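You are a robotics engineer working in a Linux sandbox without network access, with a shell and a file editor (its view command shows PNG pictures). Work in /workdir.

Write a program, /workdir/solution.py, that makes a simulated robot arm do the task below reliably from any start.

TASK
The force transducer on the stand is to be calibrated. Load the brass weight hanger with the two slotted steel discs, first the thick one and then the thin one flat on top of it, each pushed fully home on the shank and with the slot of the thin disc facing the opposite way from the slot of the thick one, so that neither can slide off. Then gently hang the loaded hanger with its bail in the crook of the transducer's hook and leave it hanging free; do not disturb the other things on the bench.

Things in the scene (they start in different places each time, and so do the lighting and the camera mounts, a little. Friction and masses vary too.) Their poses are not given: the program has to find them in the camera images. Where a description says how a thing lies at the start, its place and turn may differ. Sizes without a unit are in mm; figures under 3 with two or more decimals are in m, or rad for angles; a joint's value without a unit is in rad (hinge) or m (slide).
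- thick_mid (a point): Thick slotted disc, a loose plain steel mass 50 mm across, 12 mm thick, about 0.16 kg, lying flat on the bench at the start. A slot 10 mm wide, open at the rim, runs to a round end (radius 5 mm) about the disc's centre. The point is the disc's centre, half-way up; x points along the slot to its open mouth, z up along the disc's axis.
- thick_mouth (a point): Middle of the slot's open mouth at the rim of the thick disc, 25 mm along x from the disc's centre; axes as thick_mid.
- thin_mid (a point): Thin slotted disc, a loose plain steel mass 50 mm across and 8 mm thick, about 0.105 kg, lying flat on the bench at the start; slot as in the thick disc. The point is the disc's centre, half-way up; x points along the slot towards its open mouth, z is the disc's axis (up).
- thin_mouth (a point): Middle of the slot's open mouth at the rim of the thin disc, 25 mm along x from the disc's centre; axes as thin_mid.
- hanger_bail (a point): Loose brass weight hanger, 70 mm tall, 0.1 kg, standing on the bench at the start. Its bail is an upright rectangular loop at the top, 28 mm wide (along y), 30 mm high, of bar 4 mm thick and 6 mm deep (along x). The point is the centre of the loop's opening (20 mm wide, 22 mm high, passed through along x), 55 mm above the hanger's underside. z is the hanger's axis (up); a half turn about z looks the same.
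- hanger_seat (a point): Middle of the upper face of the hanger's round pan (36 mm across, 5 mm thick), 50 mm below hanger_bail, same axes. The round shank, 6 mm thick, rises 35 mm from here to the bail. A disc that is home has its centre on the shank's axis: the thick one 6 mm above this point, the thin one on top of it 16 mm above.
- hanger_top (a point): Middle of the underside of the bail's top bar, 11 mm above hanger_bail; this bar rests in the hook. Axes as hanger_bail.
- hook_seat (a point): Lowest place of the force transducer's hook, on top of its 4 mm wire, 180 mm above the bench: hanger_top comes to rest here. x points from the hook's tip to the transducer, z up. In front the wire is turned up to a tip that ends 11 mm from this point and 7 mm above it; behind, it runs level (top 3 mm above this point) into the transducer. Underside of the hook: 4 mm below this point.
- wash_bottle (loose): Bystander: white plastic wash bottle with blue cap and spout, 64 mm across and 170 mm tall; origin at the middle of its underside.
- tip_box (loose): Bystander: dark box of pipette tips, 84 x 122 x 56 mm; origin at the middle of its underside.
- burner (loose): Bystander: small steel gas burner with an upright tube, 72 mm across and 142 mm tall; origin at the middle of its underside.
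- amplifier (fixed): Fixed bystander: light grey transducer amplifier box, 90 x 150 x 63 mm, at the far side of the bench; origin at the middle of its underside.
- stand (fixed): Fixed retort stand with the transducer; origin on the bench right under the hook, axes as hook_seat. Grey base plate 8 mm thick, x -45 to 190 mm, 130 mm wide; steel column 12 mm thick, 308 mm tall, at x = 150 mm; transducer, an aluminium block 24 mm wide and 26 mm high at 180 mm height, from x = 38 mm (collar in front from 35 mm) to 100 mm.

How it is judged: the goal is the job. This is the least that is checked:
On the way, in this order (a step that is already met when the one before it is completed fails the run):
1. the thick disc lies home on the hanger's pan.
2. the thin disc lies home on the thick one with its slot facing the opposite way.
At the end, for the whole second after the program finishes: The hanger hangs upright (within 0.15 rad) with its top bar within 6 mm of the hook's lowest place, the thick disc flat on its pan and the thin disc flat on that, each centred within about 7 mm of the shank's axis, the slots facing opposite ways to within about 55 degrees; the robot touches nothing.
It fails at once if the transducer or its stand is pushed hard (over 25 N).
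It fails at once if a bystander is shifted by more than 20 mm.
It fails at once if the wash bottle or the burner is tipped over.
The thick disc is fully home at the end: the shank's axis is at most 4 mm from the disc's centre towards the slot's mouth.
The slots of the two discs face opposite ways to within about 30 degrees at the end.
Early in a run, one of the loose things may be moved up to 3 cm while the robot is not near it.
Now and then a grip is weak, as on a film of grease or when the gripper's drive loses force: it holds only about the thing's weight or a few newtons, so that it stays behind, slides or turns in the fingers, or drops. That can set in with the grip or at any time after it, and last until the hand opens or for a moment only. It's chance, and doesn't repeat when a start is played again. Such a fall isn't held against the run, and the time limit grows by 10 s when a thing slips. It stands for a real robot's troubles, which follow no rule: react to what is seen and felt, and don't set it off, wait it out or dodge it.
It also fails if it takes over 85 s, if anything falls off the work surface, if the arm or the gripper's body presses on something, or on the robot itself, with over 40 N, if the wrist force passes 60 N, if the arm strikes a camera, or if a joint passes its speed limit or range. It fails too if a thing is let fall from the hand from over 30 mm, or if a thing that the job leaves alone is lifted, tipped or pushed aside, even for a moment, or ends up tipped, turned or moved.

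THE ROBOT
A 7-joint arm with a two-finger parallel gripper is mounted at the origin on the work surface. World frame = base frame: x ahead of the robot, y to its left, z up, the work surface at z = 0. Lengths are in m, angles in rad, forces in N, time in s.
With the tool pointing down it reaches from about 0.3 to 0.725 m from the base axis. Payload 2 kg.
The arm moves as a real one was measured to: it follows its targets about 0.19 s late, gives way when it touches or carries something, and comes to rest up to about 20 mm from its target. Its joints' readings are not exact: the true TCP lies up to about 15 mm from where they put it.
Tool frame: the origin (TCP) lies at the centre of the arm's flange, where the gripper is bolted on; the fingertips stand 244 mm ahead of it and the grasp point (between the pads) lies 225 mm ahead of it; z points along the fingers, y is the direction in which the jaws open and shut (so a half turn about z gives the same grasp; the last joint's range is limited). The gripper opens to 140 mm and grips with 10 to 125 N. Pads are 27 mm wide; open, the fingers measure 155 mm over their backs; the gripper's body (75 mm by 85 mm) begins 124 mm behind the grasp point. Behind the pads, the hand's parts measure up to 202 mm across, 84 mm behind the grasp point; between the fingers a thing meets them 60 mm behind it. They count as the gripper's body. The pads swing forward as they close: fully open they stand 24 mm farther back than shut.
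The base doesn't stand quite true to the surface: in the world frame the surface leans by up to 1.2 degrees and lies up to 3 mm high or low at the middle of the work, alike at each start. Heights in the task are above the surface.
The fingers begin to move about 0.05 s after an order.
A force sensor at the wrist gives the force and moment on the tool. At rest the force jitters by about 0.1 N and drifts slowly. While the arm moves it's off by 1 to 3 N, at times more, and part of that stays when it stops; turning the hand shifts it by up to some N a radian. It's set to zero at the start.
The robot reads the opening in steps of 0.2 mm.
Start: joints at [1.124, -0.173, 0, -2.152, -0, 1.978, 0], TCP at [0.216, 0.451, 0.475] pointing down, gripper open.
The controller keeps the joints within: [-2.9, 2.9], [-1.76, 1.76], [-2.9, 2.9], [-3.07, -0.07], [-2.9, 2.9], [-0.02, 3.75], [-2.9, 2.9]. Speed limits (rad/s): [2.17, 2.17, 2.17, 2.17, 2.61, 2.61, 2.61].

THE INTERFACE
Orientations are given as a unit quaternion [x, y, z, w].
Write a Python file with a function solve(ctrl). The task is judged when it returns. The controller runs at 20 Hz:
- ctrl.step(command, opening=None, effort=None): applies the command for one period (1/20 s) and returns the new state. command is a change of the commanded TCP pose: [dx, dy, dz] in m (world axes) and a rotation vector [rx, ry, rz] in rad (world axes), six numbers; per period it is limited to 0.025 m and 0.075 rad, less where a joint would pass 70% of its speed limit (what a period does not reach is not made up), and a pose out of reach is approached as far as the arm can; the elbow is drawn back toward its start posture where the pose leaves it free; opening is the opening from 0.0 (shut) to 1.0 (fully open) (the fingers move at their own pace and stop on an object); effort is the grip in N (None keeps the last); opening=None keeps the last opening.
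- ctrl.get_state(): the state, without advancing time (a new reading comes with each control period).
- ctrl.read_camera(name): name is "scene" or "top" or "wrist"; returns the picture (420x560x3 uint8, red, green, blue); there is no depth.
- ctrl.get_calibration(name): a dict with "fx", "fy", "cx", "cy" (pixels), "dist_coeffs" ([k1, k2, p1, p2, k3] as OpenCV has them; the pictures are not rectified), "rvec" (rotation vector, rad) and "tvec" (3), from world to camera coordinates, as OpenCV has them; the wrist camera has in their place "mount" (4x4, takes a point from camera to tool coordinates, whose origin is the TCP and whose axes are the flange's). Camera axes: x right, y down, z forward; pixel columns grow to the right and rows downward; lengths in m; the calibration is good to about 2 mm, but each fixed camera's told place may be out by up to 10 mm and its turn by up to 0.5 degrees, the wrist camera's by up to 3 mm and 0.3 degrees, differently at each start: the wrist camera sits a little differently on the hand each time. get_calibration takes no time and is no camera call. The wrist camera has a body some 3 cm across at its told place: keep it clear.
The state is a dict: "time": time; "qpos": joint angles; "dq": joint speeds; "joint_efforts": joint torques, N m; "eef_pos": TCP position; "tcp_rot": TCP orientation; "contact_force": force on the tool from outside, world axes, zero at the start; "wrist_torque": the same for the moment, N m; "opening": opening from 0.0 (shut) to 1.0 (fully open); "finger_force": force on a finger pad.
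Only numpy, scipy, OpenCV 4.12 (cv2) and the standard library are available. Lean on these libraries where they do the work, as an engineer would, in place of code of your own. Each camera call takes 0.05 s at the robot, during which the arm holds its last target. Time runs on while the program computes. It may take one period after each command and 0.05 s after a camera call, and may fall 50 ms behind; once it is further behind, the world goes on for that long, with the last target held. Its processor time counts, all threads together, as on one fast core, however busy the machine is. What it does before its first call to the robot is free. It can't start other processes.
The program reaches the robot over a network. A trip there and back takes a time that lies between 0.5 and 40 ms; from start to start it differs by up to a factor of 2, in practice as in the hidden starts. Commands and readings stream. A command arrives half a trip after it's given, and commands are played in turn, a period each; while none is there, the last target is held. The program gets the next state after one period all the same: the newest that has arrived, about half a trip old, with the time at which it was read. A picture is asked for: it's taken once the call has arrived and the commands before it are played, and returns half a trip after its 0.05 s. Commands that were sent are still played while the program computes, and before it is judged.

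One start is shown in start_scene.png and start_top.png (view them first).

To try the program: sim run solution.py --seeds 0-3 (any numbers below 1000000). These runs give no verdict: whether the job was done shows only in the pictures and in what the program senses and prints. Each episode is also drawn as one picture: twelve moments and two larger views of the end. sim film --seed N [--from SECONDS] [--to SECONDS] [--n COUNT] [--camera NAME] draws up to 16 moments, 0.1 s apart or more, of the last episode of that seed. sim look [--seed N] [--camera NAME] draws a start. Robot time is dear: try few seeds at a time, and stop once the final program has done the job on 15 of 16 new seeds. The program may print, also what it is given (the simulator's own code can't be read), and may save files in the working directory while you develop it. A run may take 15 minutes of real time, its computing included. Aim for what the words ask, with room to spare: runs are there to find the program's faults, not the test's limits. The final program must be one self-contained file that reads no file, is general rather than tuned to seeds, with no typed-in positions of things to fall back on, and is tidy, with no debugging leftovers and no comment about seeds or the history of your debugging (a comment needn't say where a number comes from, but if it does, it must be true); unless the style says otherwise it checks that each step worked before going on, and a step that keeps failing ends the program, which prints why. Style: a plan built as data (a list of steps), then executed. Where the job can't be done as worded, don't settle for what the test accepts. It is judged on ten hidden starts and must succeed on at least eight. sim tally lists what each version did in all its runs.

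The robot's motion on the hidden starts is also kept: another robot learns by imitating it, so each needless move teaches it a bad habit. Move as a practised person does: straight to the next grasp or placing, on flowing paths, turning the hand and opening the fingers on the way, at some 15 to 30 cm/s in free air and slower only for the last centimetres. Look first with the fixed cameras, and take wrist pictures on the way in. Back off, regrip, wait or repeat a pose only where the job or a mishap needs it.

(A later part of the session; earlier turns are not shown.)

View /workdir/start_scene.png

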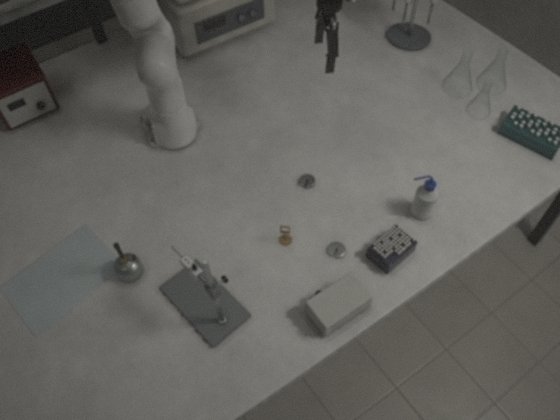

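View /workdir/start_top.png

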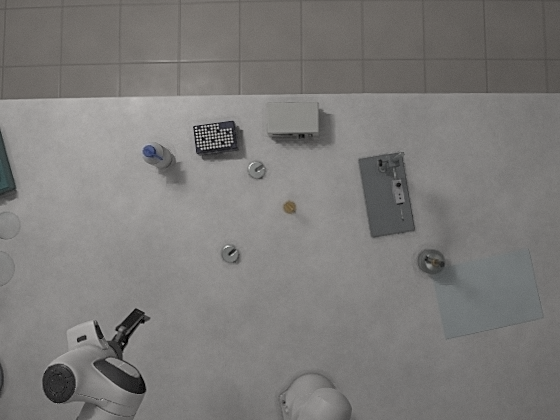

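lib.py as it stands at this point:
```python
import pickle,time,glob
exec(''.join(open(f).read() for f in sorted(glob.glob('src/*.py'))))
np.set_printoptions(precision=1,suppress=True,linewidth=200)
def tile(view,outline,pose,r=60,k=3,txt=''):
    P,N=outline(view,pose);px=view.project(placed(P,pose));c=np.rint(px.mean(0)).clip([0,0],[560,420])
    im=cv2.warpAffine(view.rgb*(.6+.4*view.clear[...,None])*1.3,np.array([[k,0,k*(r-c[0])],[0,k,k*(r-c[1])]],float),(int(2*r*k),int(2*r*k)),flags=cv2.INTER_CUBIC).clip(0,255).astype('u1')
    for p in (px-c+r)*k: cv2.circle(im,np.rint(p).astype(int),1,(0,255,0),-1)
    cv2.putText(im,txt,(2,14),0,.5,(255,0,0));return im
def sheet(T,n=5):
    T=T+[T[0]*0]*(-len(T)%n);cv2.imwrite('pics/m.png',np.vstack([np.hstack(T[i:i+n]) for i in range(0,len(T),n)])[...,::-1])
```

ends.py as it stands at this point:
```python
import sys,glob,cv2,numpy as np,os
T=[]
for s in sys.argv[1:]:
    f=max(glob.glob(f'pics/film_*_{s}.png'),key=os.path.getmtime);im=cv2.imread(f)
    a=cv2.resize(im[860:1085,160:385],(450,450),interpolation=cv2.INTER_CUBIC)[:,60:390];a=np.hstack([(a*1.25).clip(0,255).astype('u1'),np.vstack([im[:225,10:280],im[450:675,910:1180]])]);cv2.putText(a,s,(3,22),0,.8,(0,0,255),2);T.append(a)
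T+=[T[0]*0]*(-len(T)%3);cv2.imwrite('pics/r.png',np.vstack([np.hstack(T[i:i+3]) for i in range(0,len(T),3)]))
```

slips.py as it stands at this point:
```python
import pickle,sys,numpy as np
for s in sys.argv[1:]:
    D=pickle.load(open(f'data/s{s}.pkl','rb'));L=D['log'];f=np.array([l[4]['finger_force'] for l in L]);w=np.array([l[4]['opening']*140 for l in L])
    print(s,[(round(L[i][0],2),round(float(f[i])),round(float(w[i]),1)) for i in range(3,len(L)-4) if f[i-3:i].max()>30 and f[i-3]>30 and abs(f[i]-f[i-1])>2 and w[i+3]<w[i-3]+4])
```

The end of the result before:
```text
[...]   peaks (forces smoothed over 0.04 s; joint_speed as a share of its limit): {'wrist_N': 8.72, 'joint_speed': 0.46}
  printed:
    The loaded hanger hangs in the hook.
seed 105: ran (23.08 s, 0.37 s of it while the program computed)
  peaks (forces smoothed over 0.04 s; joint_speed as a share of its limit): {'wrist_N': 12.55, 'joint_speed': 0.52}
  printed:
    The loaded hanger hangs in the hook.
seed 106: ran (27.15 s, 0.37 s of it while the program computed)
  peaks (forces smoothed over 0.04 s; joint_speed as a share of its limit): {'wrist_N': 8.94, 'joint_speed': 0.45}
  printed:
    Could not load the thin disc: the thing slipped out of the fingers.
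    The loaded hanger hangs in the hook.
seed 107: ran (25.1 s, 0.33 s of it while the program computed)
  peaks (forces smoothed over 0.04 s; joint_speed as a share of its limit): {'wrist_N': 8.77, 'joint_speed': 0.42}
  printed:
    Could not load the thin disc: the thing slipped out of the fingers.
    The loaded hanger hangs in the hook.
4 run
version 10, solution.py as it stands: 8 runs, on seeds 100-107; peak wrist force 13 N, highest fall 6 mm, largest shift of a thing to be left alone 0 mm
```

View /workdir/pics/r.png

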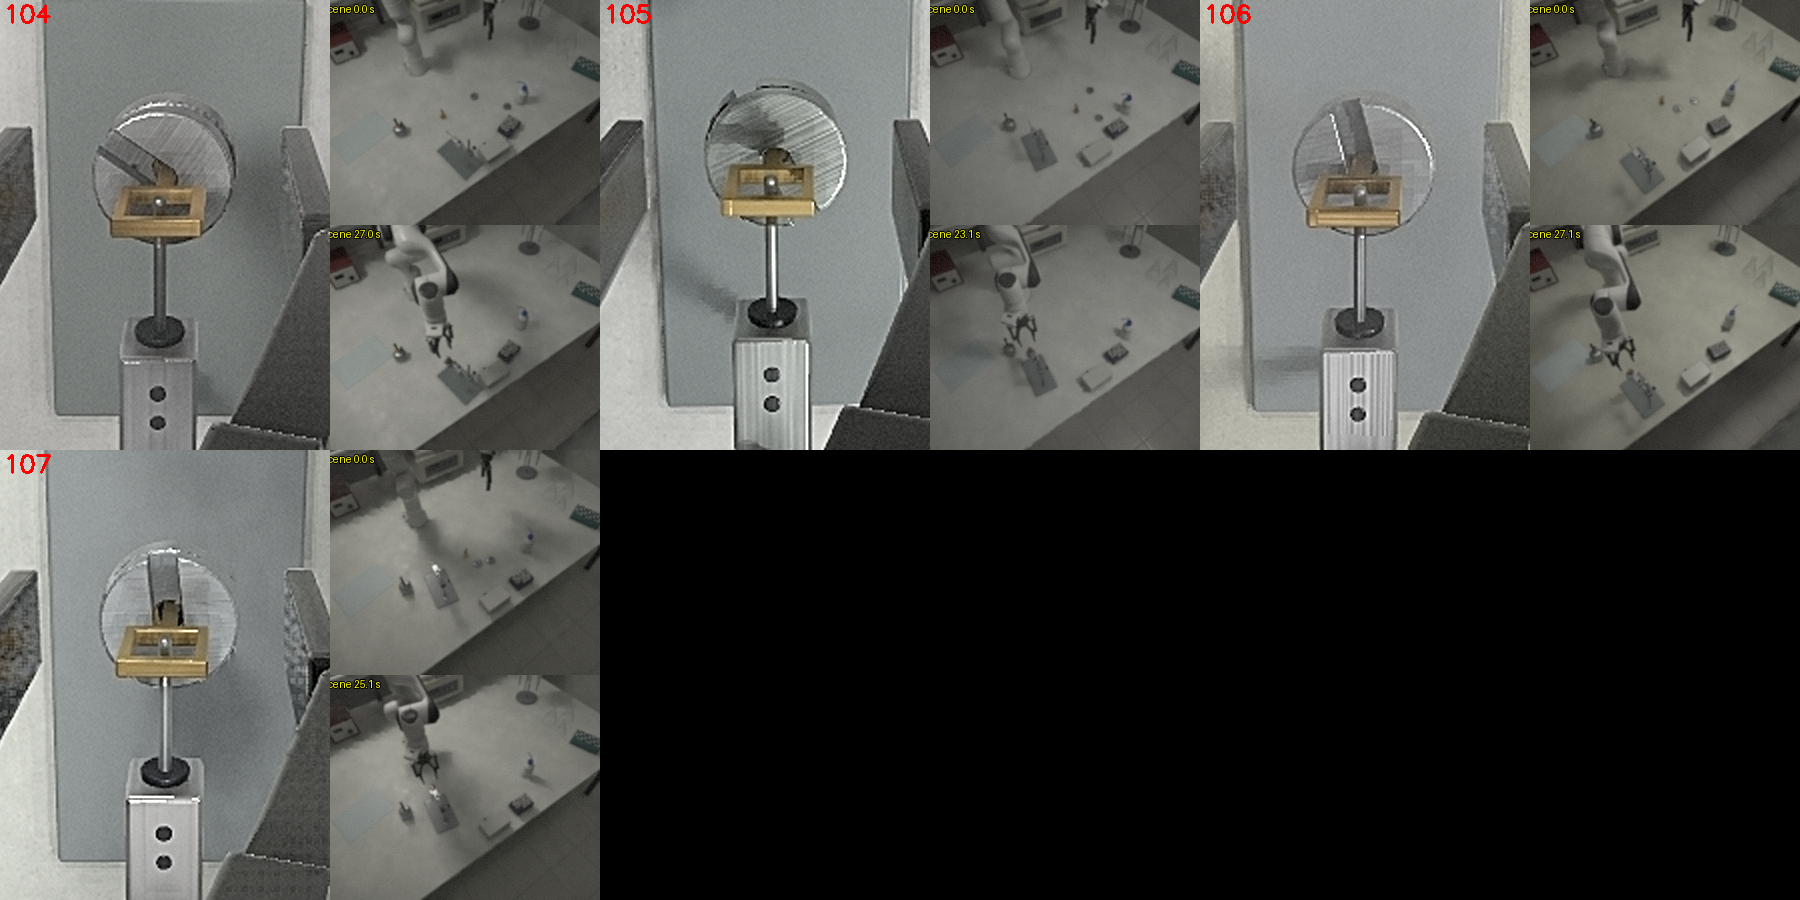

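```bash
cd /workdir && sim film --seed 106 --from 10 --to 17.5 --n 16 --camera wrist; sim film --seed 107 --from 9.5 --to 17 --n 16 --camera wrist
```

```text
picture: /workdir/pics/part_1_106.png
picture: /workdir/pics/part_2_107.png
```

View /workdir/pics/part_1_106.png

View /workdir/pics/part_2_107.png

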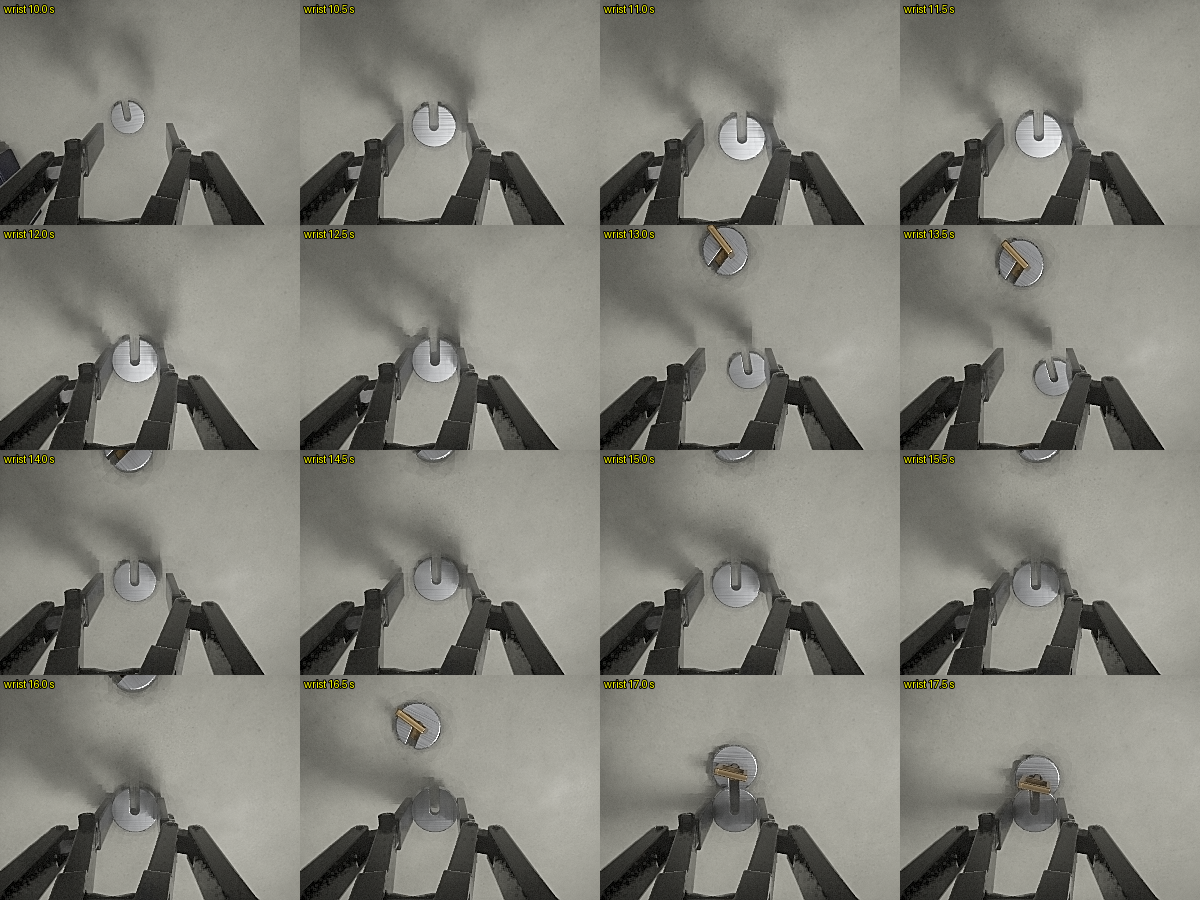

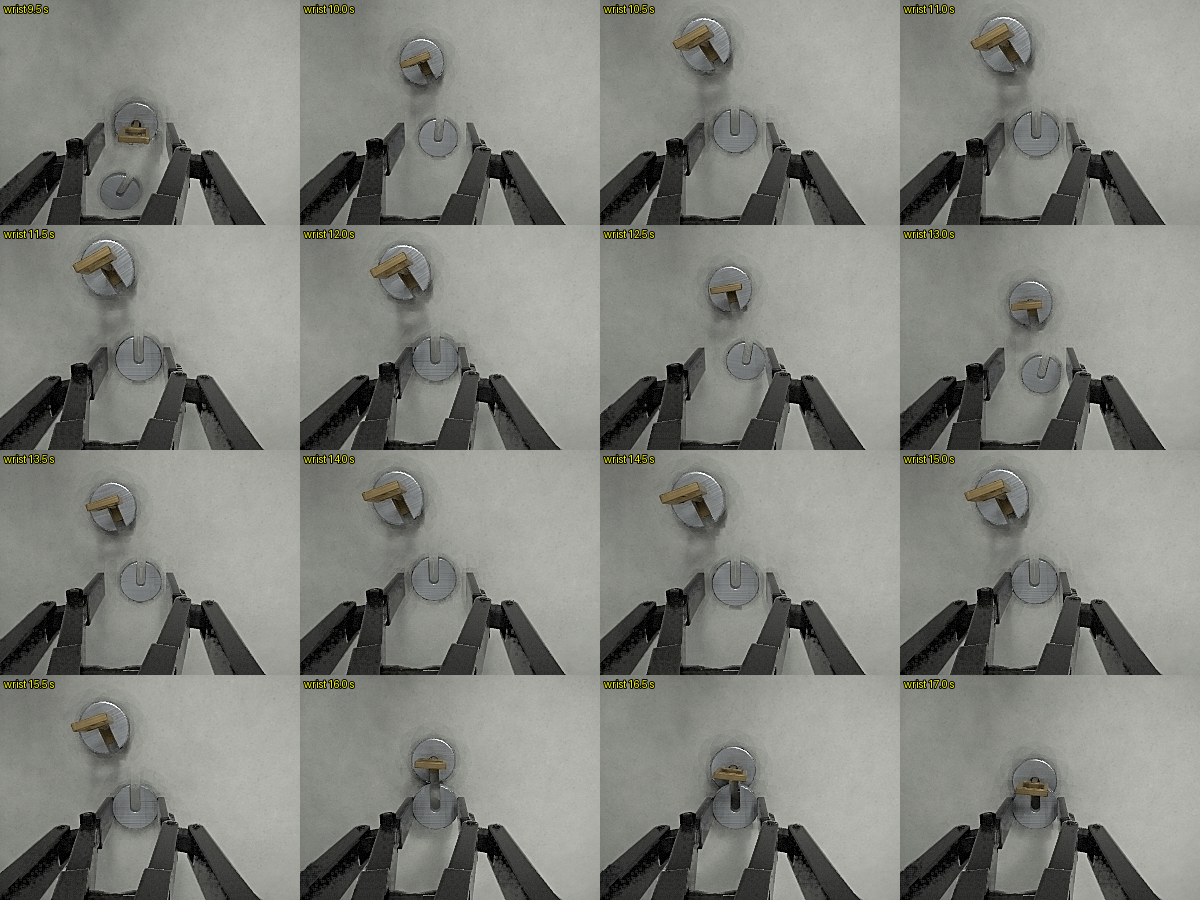

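```bash
cd /workdir && sim run solution.py --seeds 108-111 | grep -v drawn; python3 ends.py 108 109 110 111; sim tally | tail -1
```

View /workdir/pics/r.png

```text
seed 108: ran (29.46 s, 0.33 s of it while the program computed)
  peaks (forces smoothed over 0.04 s; joint_speed as a share of its limit): {'wrist_N': 10.73, 'joint_speed': 0.6}
  printed:
    The loaded hanger hangs in the hook.
seed 109: ran (23.36 s, 0.35 s of it while the program computed)
  peaks (forces smoothed over 0.04 s; joint_speed as a share of its limit): {'wrist_N': 12.67, 'joint_speed': 0.63}
  printed:
    The loaded hanger hangs in the hook.
seed 110: ran (25.44 s, 0.35 s of it while the program computed)
  peaks (forces smoothed over 0.04 s; joint_speed as a share of its limit): {'wrist_N': 9.7, 'joint_speed': 0.59}
  printed:
    The loaded hanger hangs in the hook.
seed 111: ran (24.04 s, 0.35 s of it while the program computed)
  peaks (forces smoothed over 0.04 s; joint_speed as a share of its limit): {'wrist_N': 7.48, 'joint_speed': 0.52}
  printed:
    Could not load the thin disc: the thin disc is not home.
    The loaded hanger hangs in the hook.
4 run
version 10, solution.py as it stands: 12 runs, on seeds 100-111; peak wrist force 13 N, highest fall 6 mm, largest shift of a thing to be left alone 0 mm
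```

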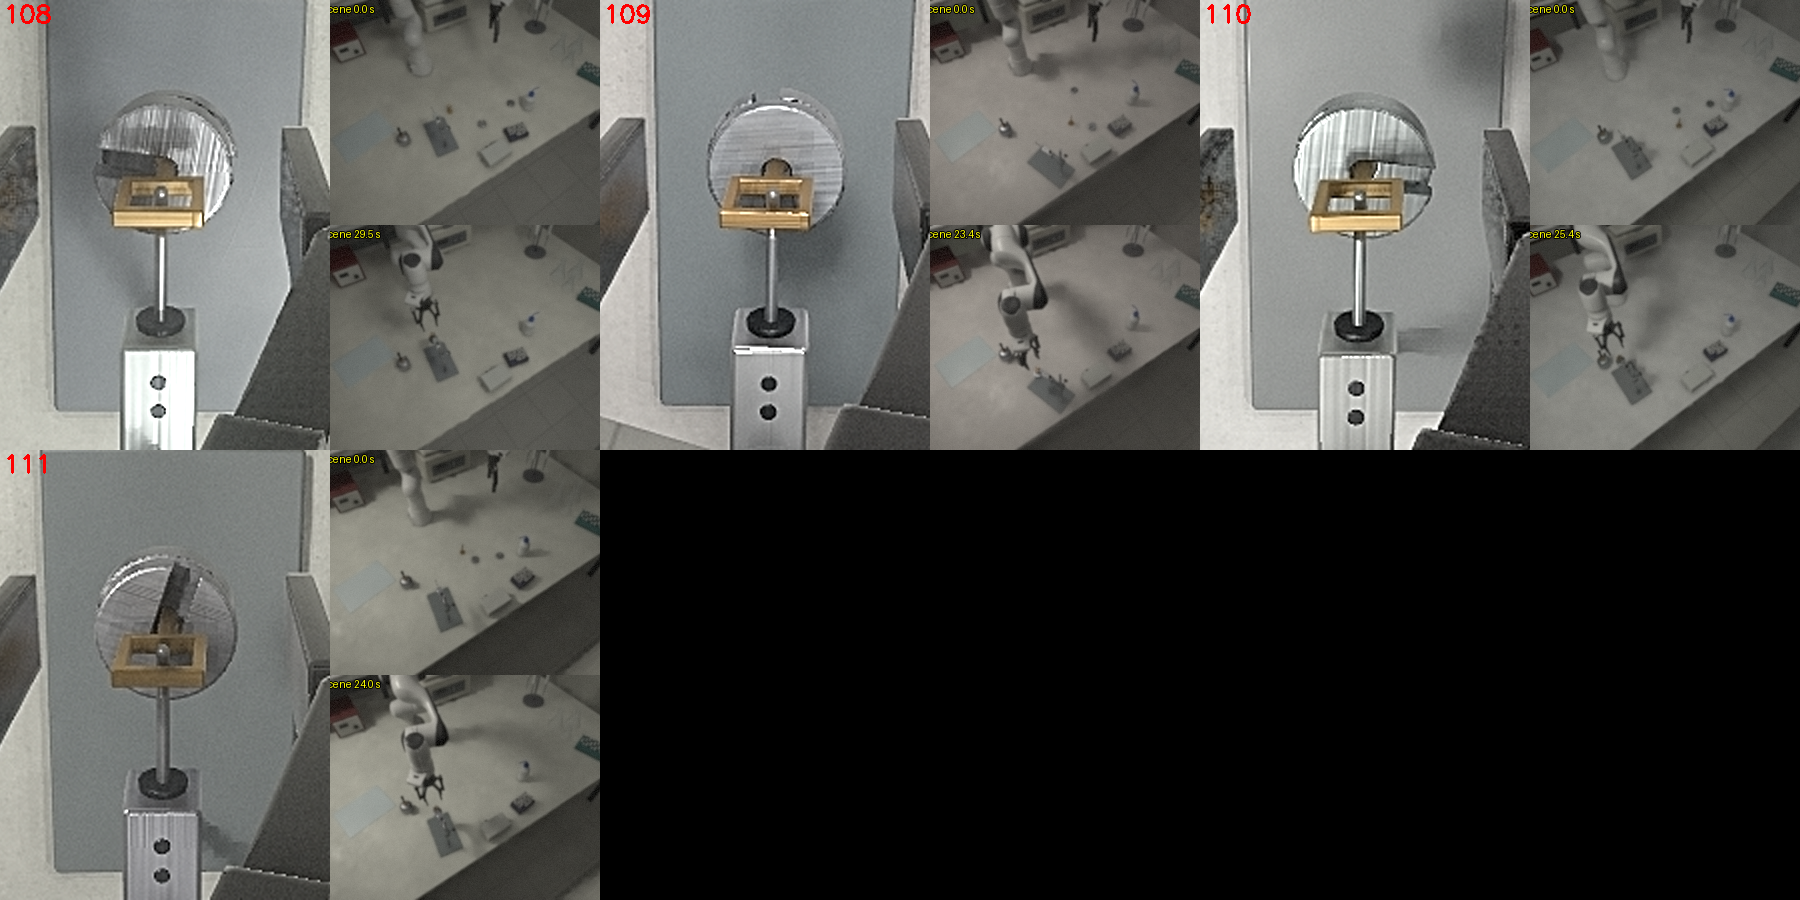

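```bash
cd /workdir && sim film --seed 111 --from 12.5 --to 18.5 --n 16 --camera wrist
```

View /workdir/pics/part_3_111.png

```text
picture: /workdir/pics/part_3_111.png
```

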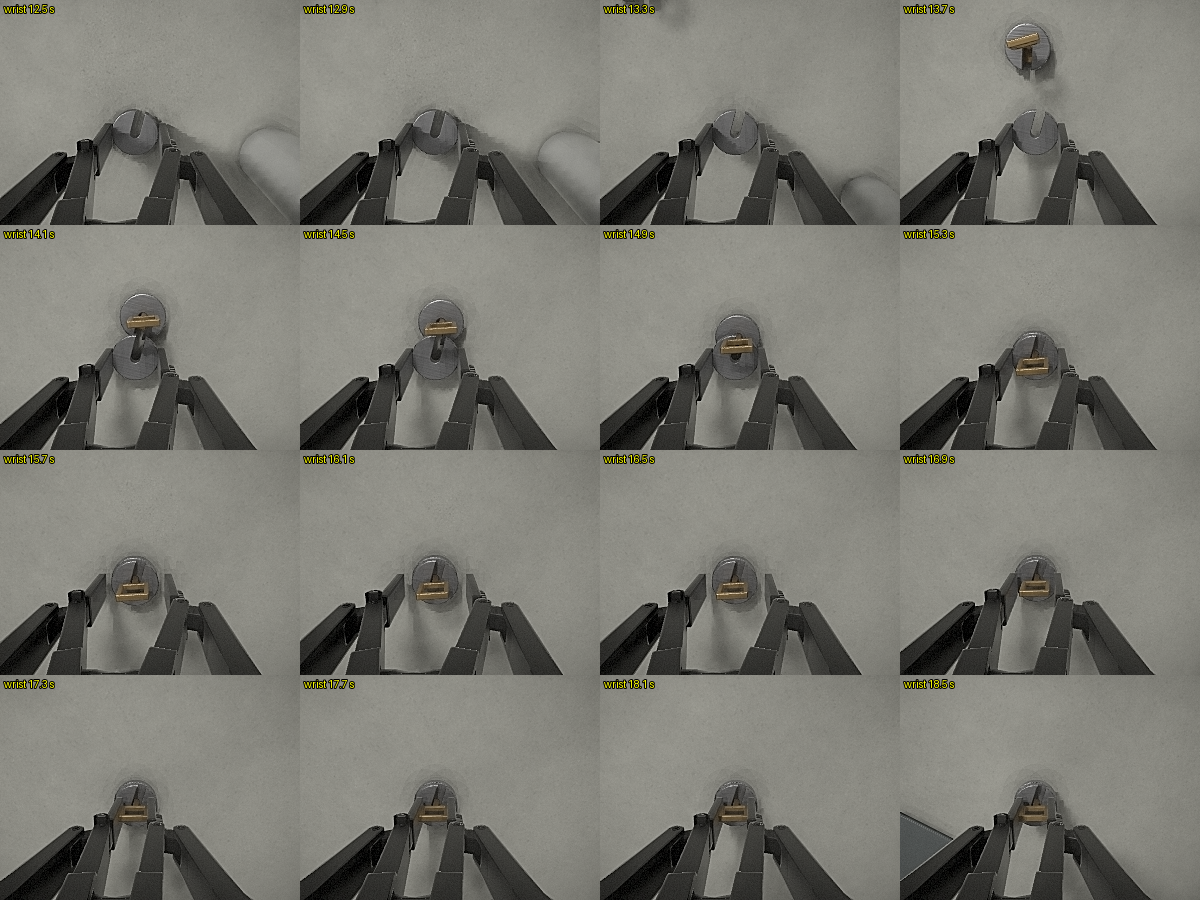

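```bash
cd /workdir && sim run solution.py --seeds 112-115 | grep -v drawn; python3 ends.py 112 113 114 115; sim tally | tail -1
```

View /workdir/pics/r.png

```text
seed 112: ran (25.27 s, 0.36 s of it while the program computed)
  peaks (forces smoothed over 0.04 s; joint_speed as a share of its limit): {'wrist_N': 10.29, 'joint_speed': 0.59}
  printed:
    Could not pick up the thin disc: the grip is 37 mm wide, not 50 mm.
    The loaded hanger hangs in the hook.
seed 113: ran (24.07 s, 0.34 s of it while the program computed)
  peaks (forces smoothed over 0.04 s; joint_speed as a share of its limit): {'wrist_N': 9.58, 'joint_speed': 0.6}
  printed:
    The loaded hanger hangs in the hook.
seed 114: ran (24.09 s, 0.37 s of it while the program computed)
  peaks (forces smoothed over 0.04 s; joint_speed as a share of its limit): {'wrist_N': 7.84, 'joint_speed': 0.61}
  printed:
    The loaded hanger hangs in the hook.
seed 115: ran (24.2 s, 0.35 s of it while the program computed)
  peaks (forces smoothed over 0.04 s; joint_speed as a share of its limit): {'wrist_N': 8.41, 'joint_speed': 0.48}
  printed:
    The loaded hanger hangs in the hook.
4 run
version 10, solution.py as it stands: 16 runs, on seeds 100-115; peak wrist force 13 N, highest fall 6 mm, largest shift of a thing to be left alone 1 mm
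```

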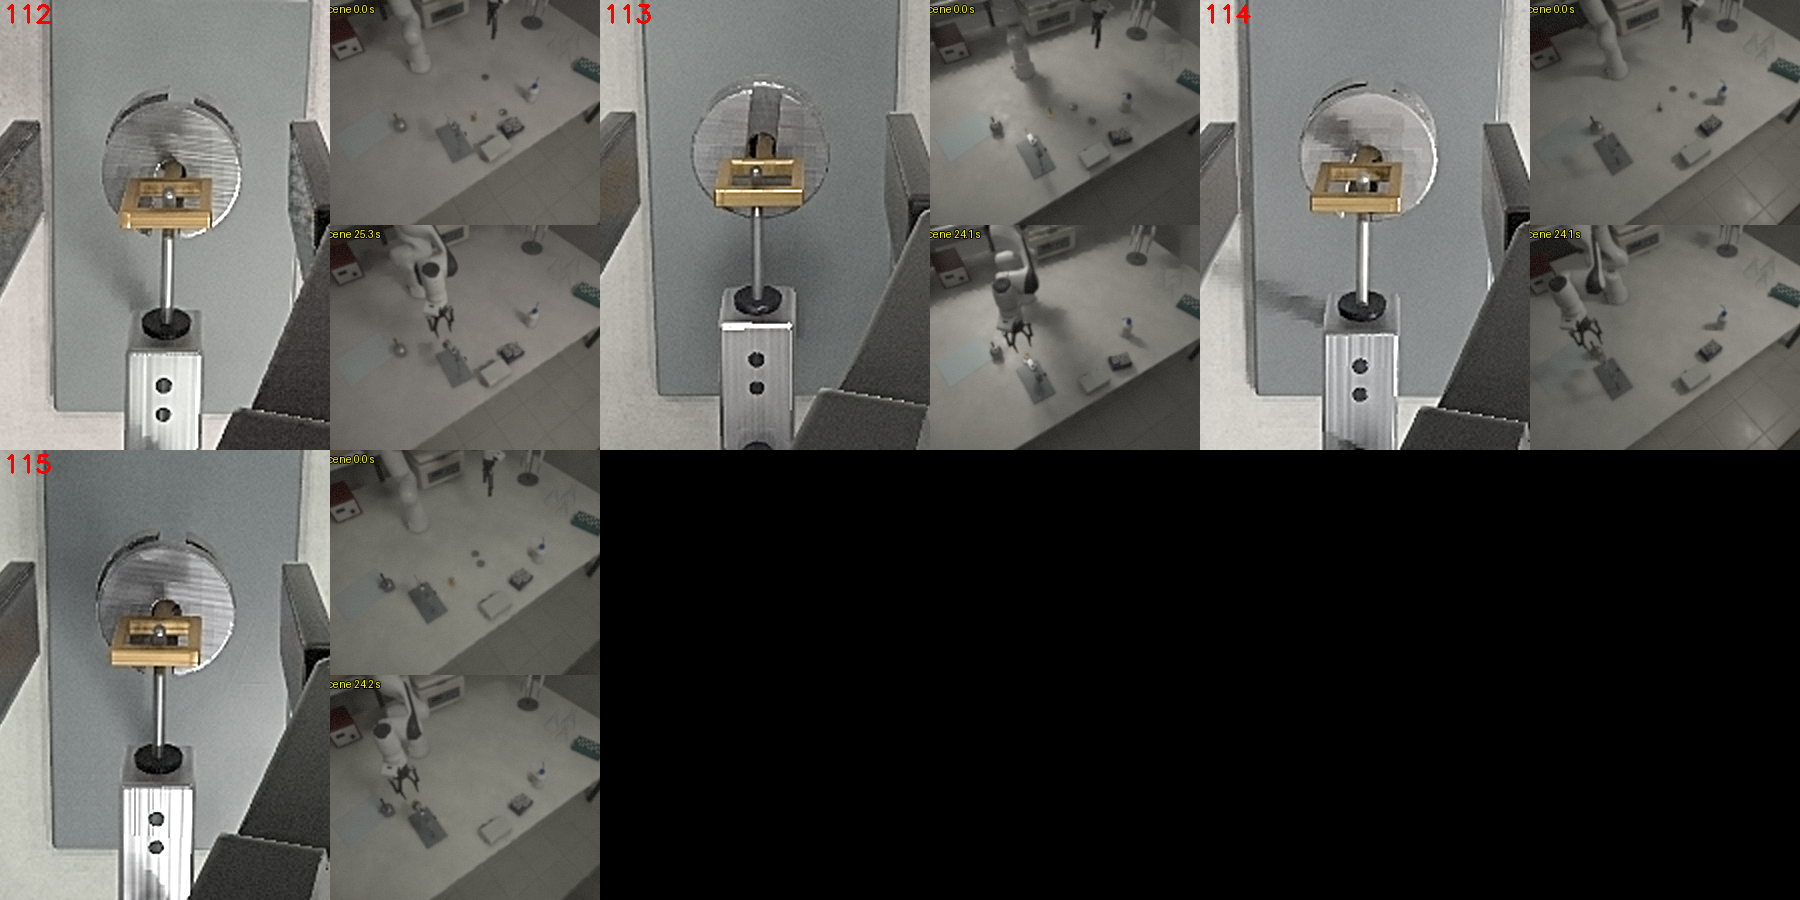

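```bash
cd /workdir && sim film --seed 112 --from 10 --to 14.5 --n 16 --camera wrist; sim film --seed 112 --from 0.5 --to 17 --n 16 --camera wrist; sim tally --help 2>&1 | head
```

View /workdir/pics/part_4_112.png

View /workdir/pics/part_5_112.png

```text
picture: /workdir/pics/part_4_112.png
picture: /workdir/pics/part_5_112.png
usage: sim tally [-h] [program]

positional arguments:
  program

options:
  -h, --help  show this help message and exit
```

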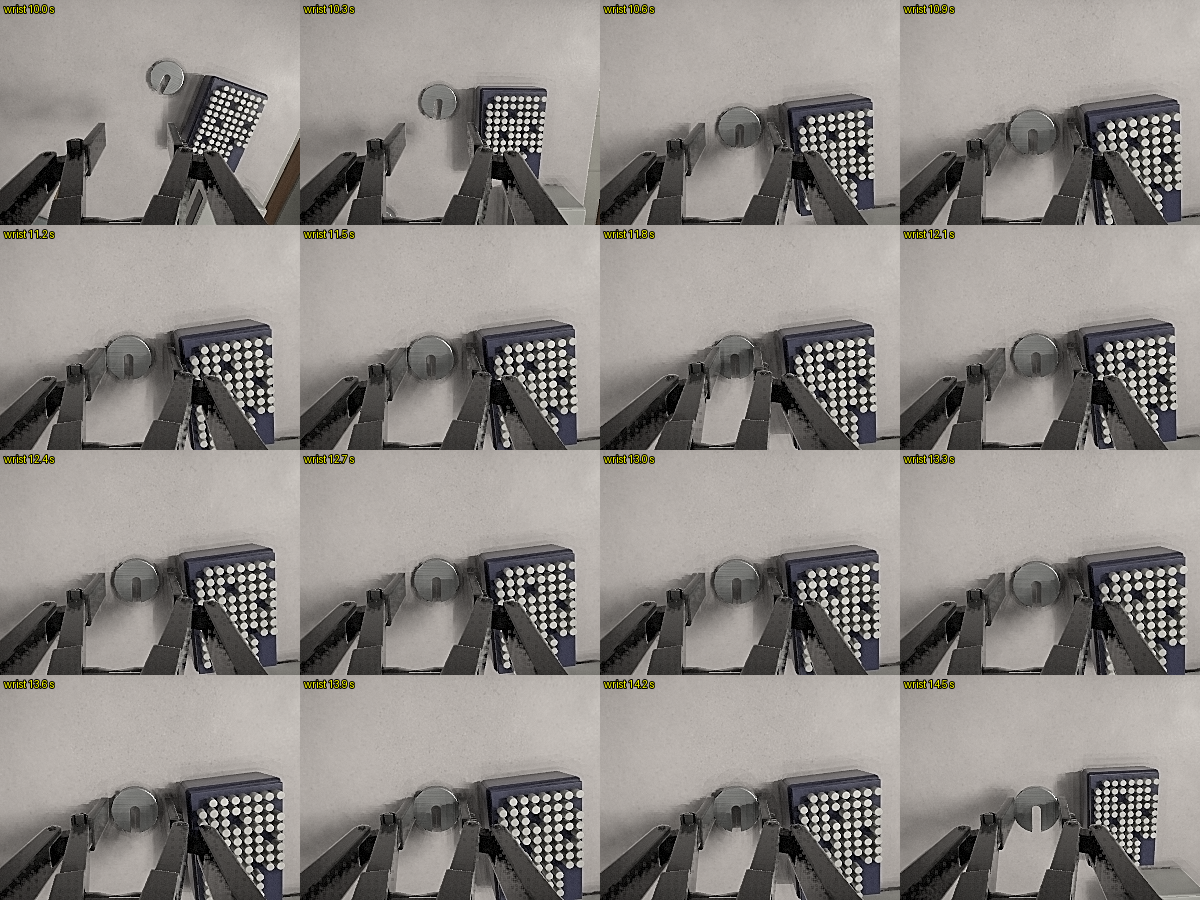

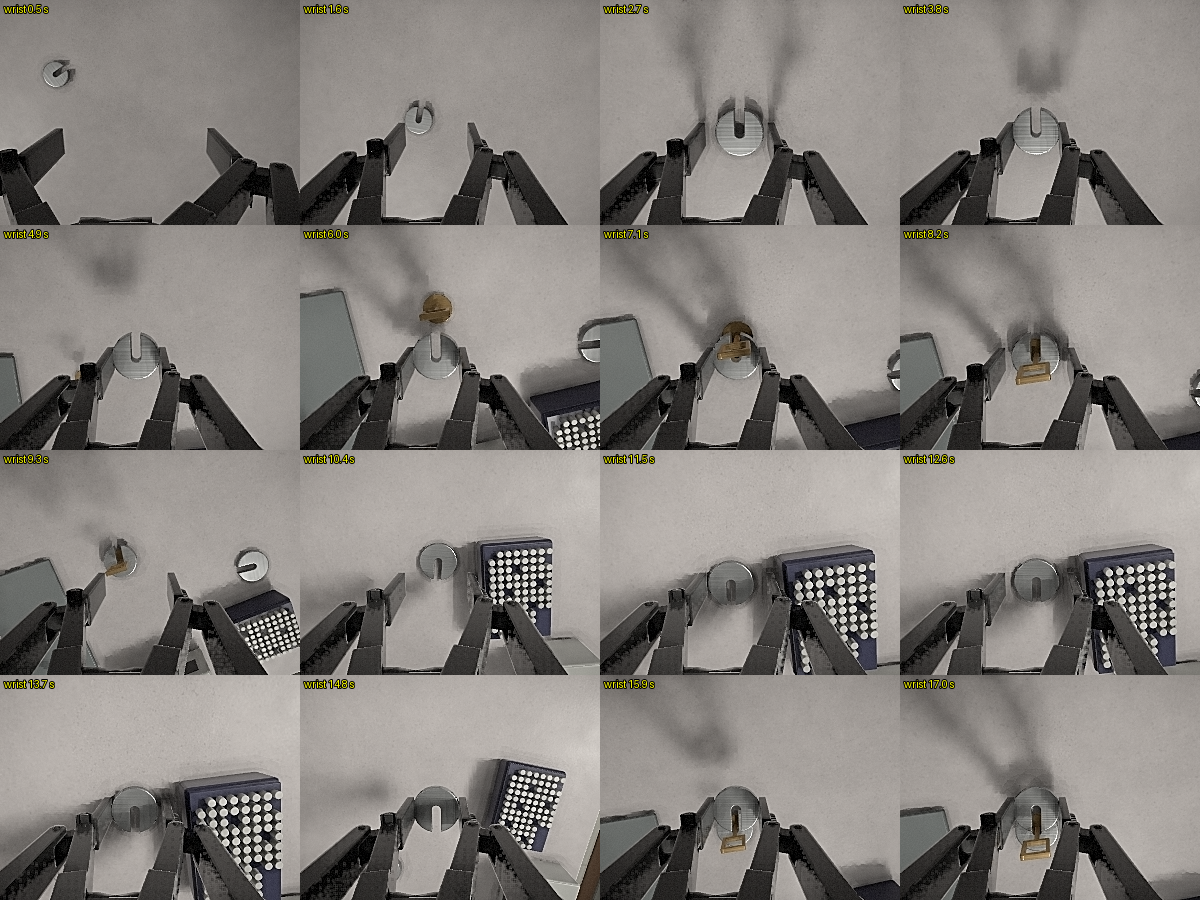

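```bash
cd /workdir && ls looks | grep _112; cat > t23.py <<'E'
from lib import *
import os
def film(s): return cv2.imread(max(glob.glob(f'pics/film_*_{s}.png'),key=os.path.getmtime))
a=cv2.imread(glob.glob('looks/top_112*')[0]);print(a.shape)
b=cv2.resize(film(112)[675:,600:],a.shape[1::-1],interpolation=cv2.INTER_CUBIC)
A,B=[cv2.GaussianBlur(np.float32(cv2.cvtColor(x,cv2.COLOR_BGR2GRAY)),(0,0),.8) for x in(a,b)]
sp=cv2.blur(abs(A-cv2.blur(A,(7,7))),(35,35));sp[260:]=0;x,y=cv2.minMaxLoc(sp)[3];print('box at',x,y)
for n,(u,v) in(('box',(x,y)),):
    M=cv2.findTransformECC(A[v-30:v+30,u-30:u+30],B[v-30:v+30,u-30:u+30],np.eye(2,3,dtype='f4'),cv2.MOTION_EUCLIDEAN);print(n,'%.3f'%M[0],'shift px x100',(M[1]@[30,30,1]-30)*100,'deg %.2f'%np.degrees(M[1][1,0]))
# sideways error while sinking beside a disc, in the logged runs
for s in range(5,10):
    D=pickle.load(open(f'data/s{s}.pkl','rb'));L=D['log']
    print(s,[ '%.1f'%(1e3*max(level_distance(l[2],l[1]) for l in L if t-.5<l[0]<t)) for t,p,w in D['touch'] if w>.06])
T=[]
for s in range(100,116):
    t=cv2.resize(film(s)[885:985,222:327],None,fx=4,fy=4,interpolation=cv2.INTER_LANCZOS4).astype('f4');t=((t-t.mean())*1.6+140).clip(0,255).astype('u1');cv2.putText(t,str(s),(3,22),0,.8,(0,0,255),2);T.append(t)
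cv2.imwrite('pics/r.png',np.vstack([np.hstack(T[i:i+4]) for i in range(0,16,4)]))
E
python3 t23.py
```

View /workdir/pics/r.png

```text
scene_112.png
top_112.png
(420, 560, 3)
box at 225 134
box 0.954 shift px x100 [-421.8  916.3] deg 1.29
5 ['3.5', '3.4']
6 ['1.7', '2.7']
7 ['0.6', '3.7']
8 ['3.8', '3.3']
9 ['2.6', '3.6']
```

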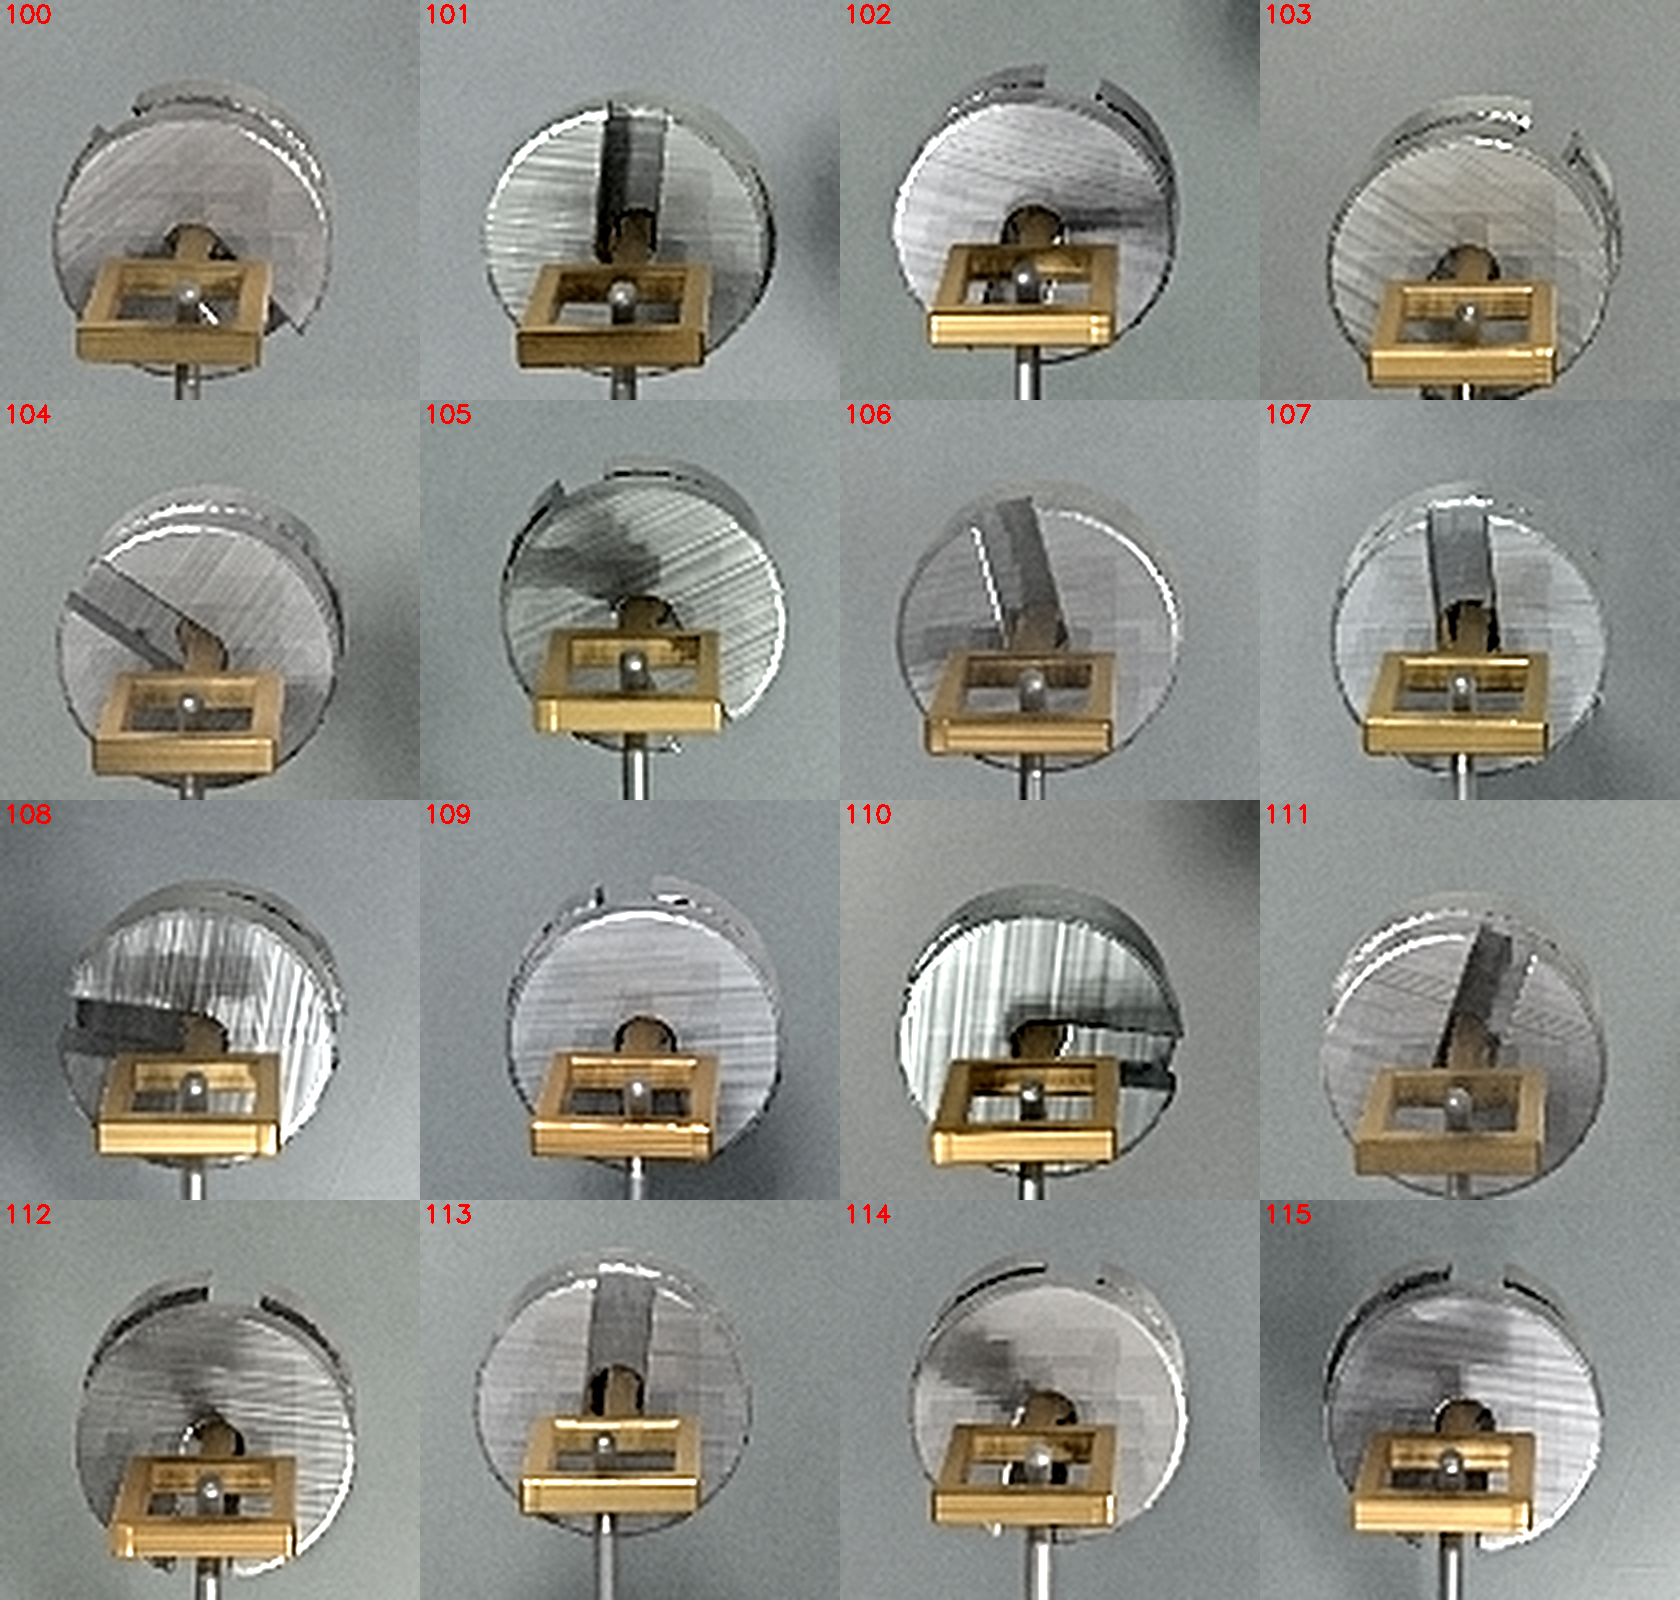

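```bash
cd /workdir && sim film --seed 112 --from 0 --to 7 --n 8 --camera top; python3 - <<'E'
import cv2,numpy as np
im=cv2.imread('/workdir/pics/part_6_112.png');print(im.shape)
T=[im[r*225:r*225+225,c*300:c*300+300] for r in range(2) for c in range(4)]
T=[cv2.resize(t[:150,:200],None,fx=2.2,fy=2.2,interpolation=cv2.INTER_CUBIC) for t in T]
for t in T: cv2.drawMarker(t,(265,158),(0,0,255),0,70,1)
cv2.imwrite('/workdir/pics/r.png',np.vstack([np.hstack(T[:4]),np.hstack(T[4:])]))
E
sim tally | tail -1; grep -niE 'seed|debug|todo|open\(|pickle' solution.py; grep -n 'print(' solution.py; wc -l solution.py
```

View /workdir/pics/r.png

```text
picture: /workdir/pics/part_6_112.png
(900, 1200, 3)
version 10, solution.py as it stands: 16 runs, on seeds 100-115; peak wrist force 13 N, highest fall 6 mm, largest shift of a thing to be left alone 1 mm
1715:            print(f"Could not {step.name}: {failure}.")
1727:        print(f"Giving up: {reason}.")
1729:        print("The loaded hanger hangs in the hook.")
1729 solution.py
```

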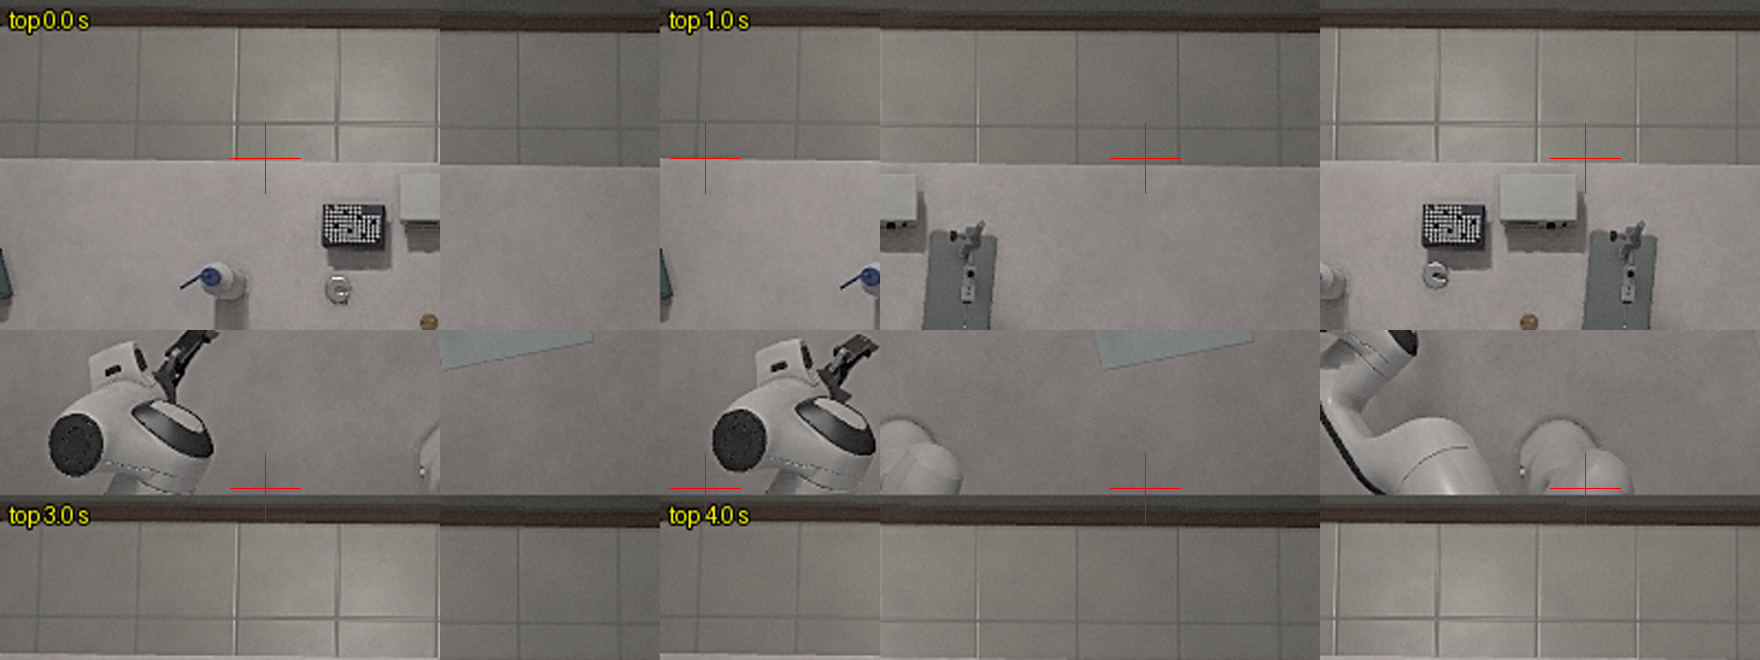

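```bash
cd /workdir && sim film --seed 112 --from 0 --to 25 --n 2 --camera top; python3 - <<'E'
import cv2,numpy as np
im=cv2.imread('/workdir/pics/part_7_112.png',0);print(im.shape);w=im.shape[1]//2
A,B=[cv2.GaussianBlur(np.float32(x),(0,0),.8) for x in(im[:,:w],im[:,w:])]
k=w/400
for n,(u,v) in(('box',(161,103)),('bottle',(100,127))):
    u,v=int(u*k),int(v*k);c,M=cv2.findTransformECC(A[v-19:v+19,u-25:u+25],B[v-19:v+19,u-25:u+25],np.eye(2,3,dtype='f4'),cv2.MOTION_EUCLIDEAN)
    print(n,'%.3f'%c,'px',(M@[25,19,1]-[25,19]).round(2),'deg %.2f'%np.degrees(M[1,0]))
E
```

```text
picture: /workdir/pics/part_7_112.png
(450, 1200)
box 0.985 px [-0.03 -0.06] deg 0.49
bottle 1.000 px [0.01 0.  ] deg -0.04
```

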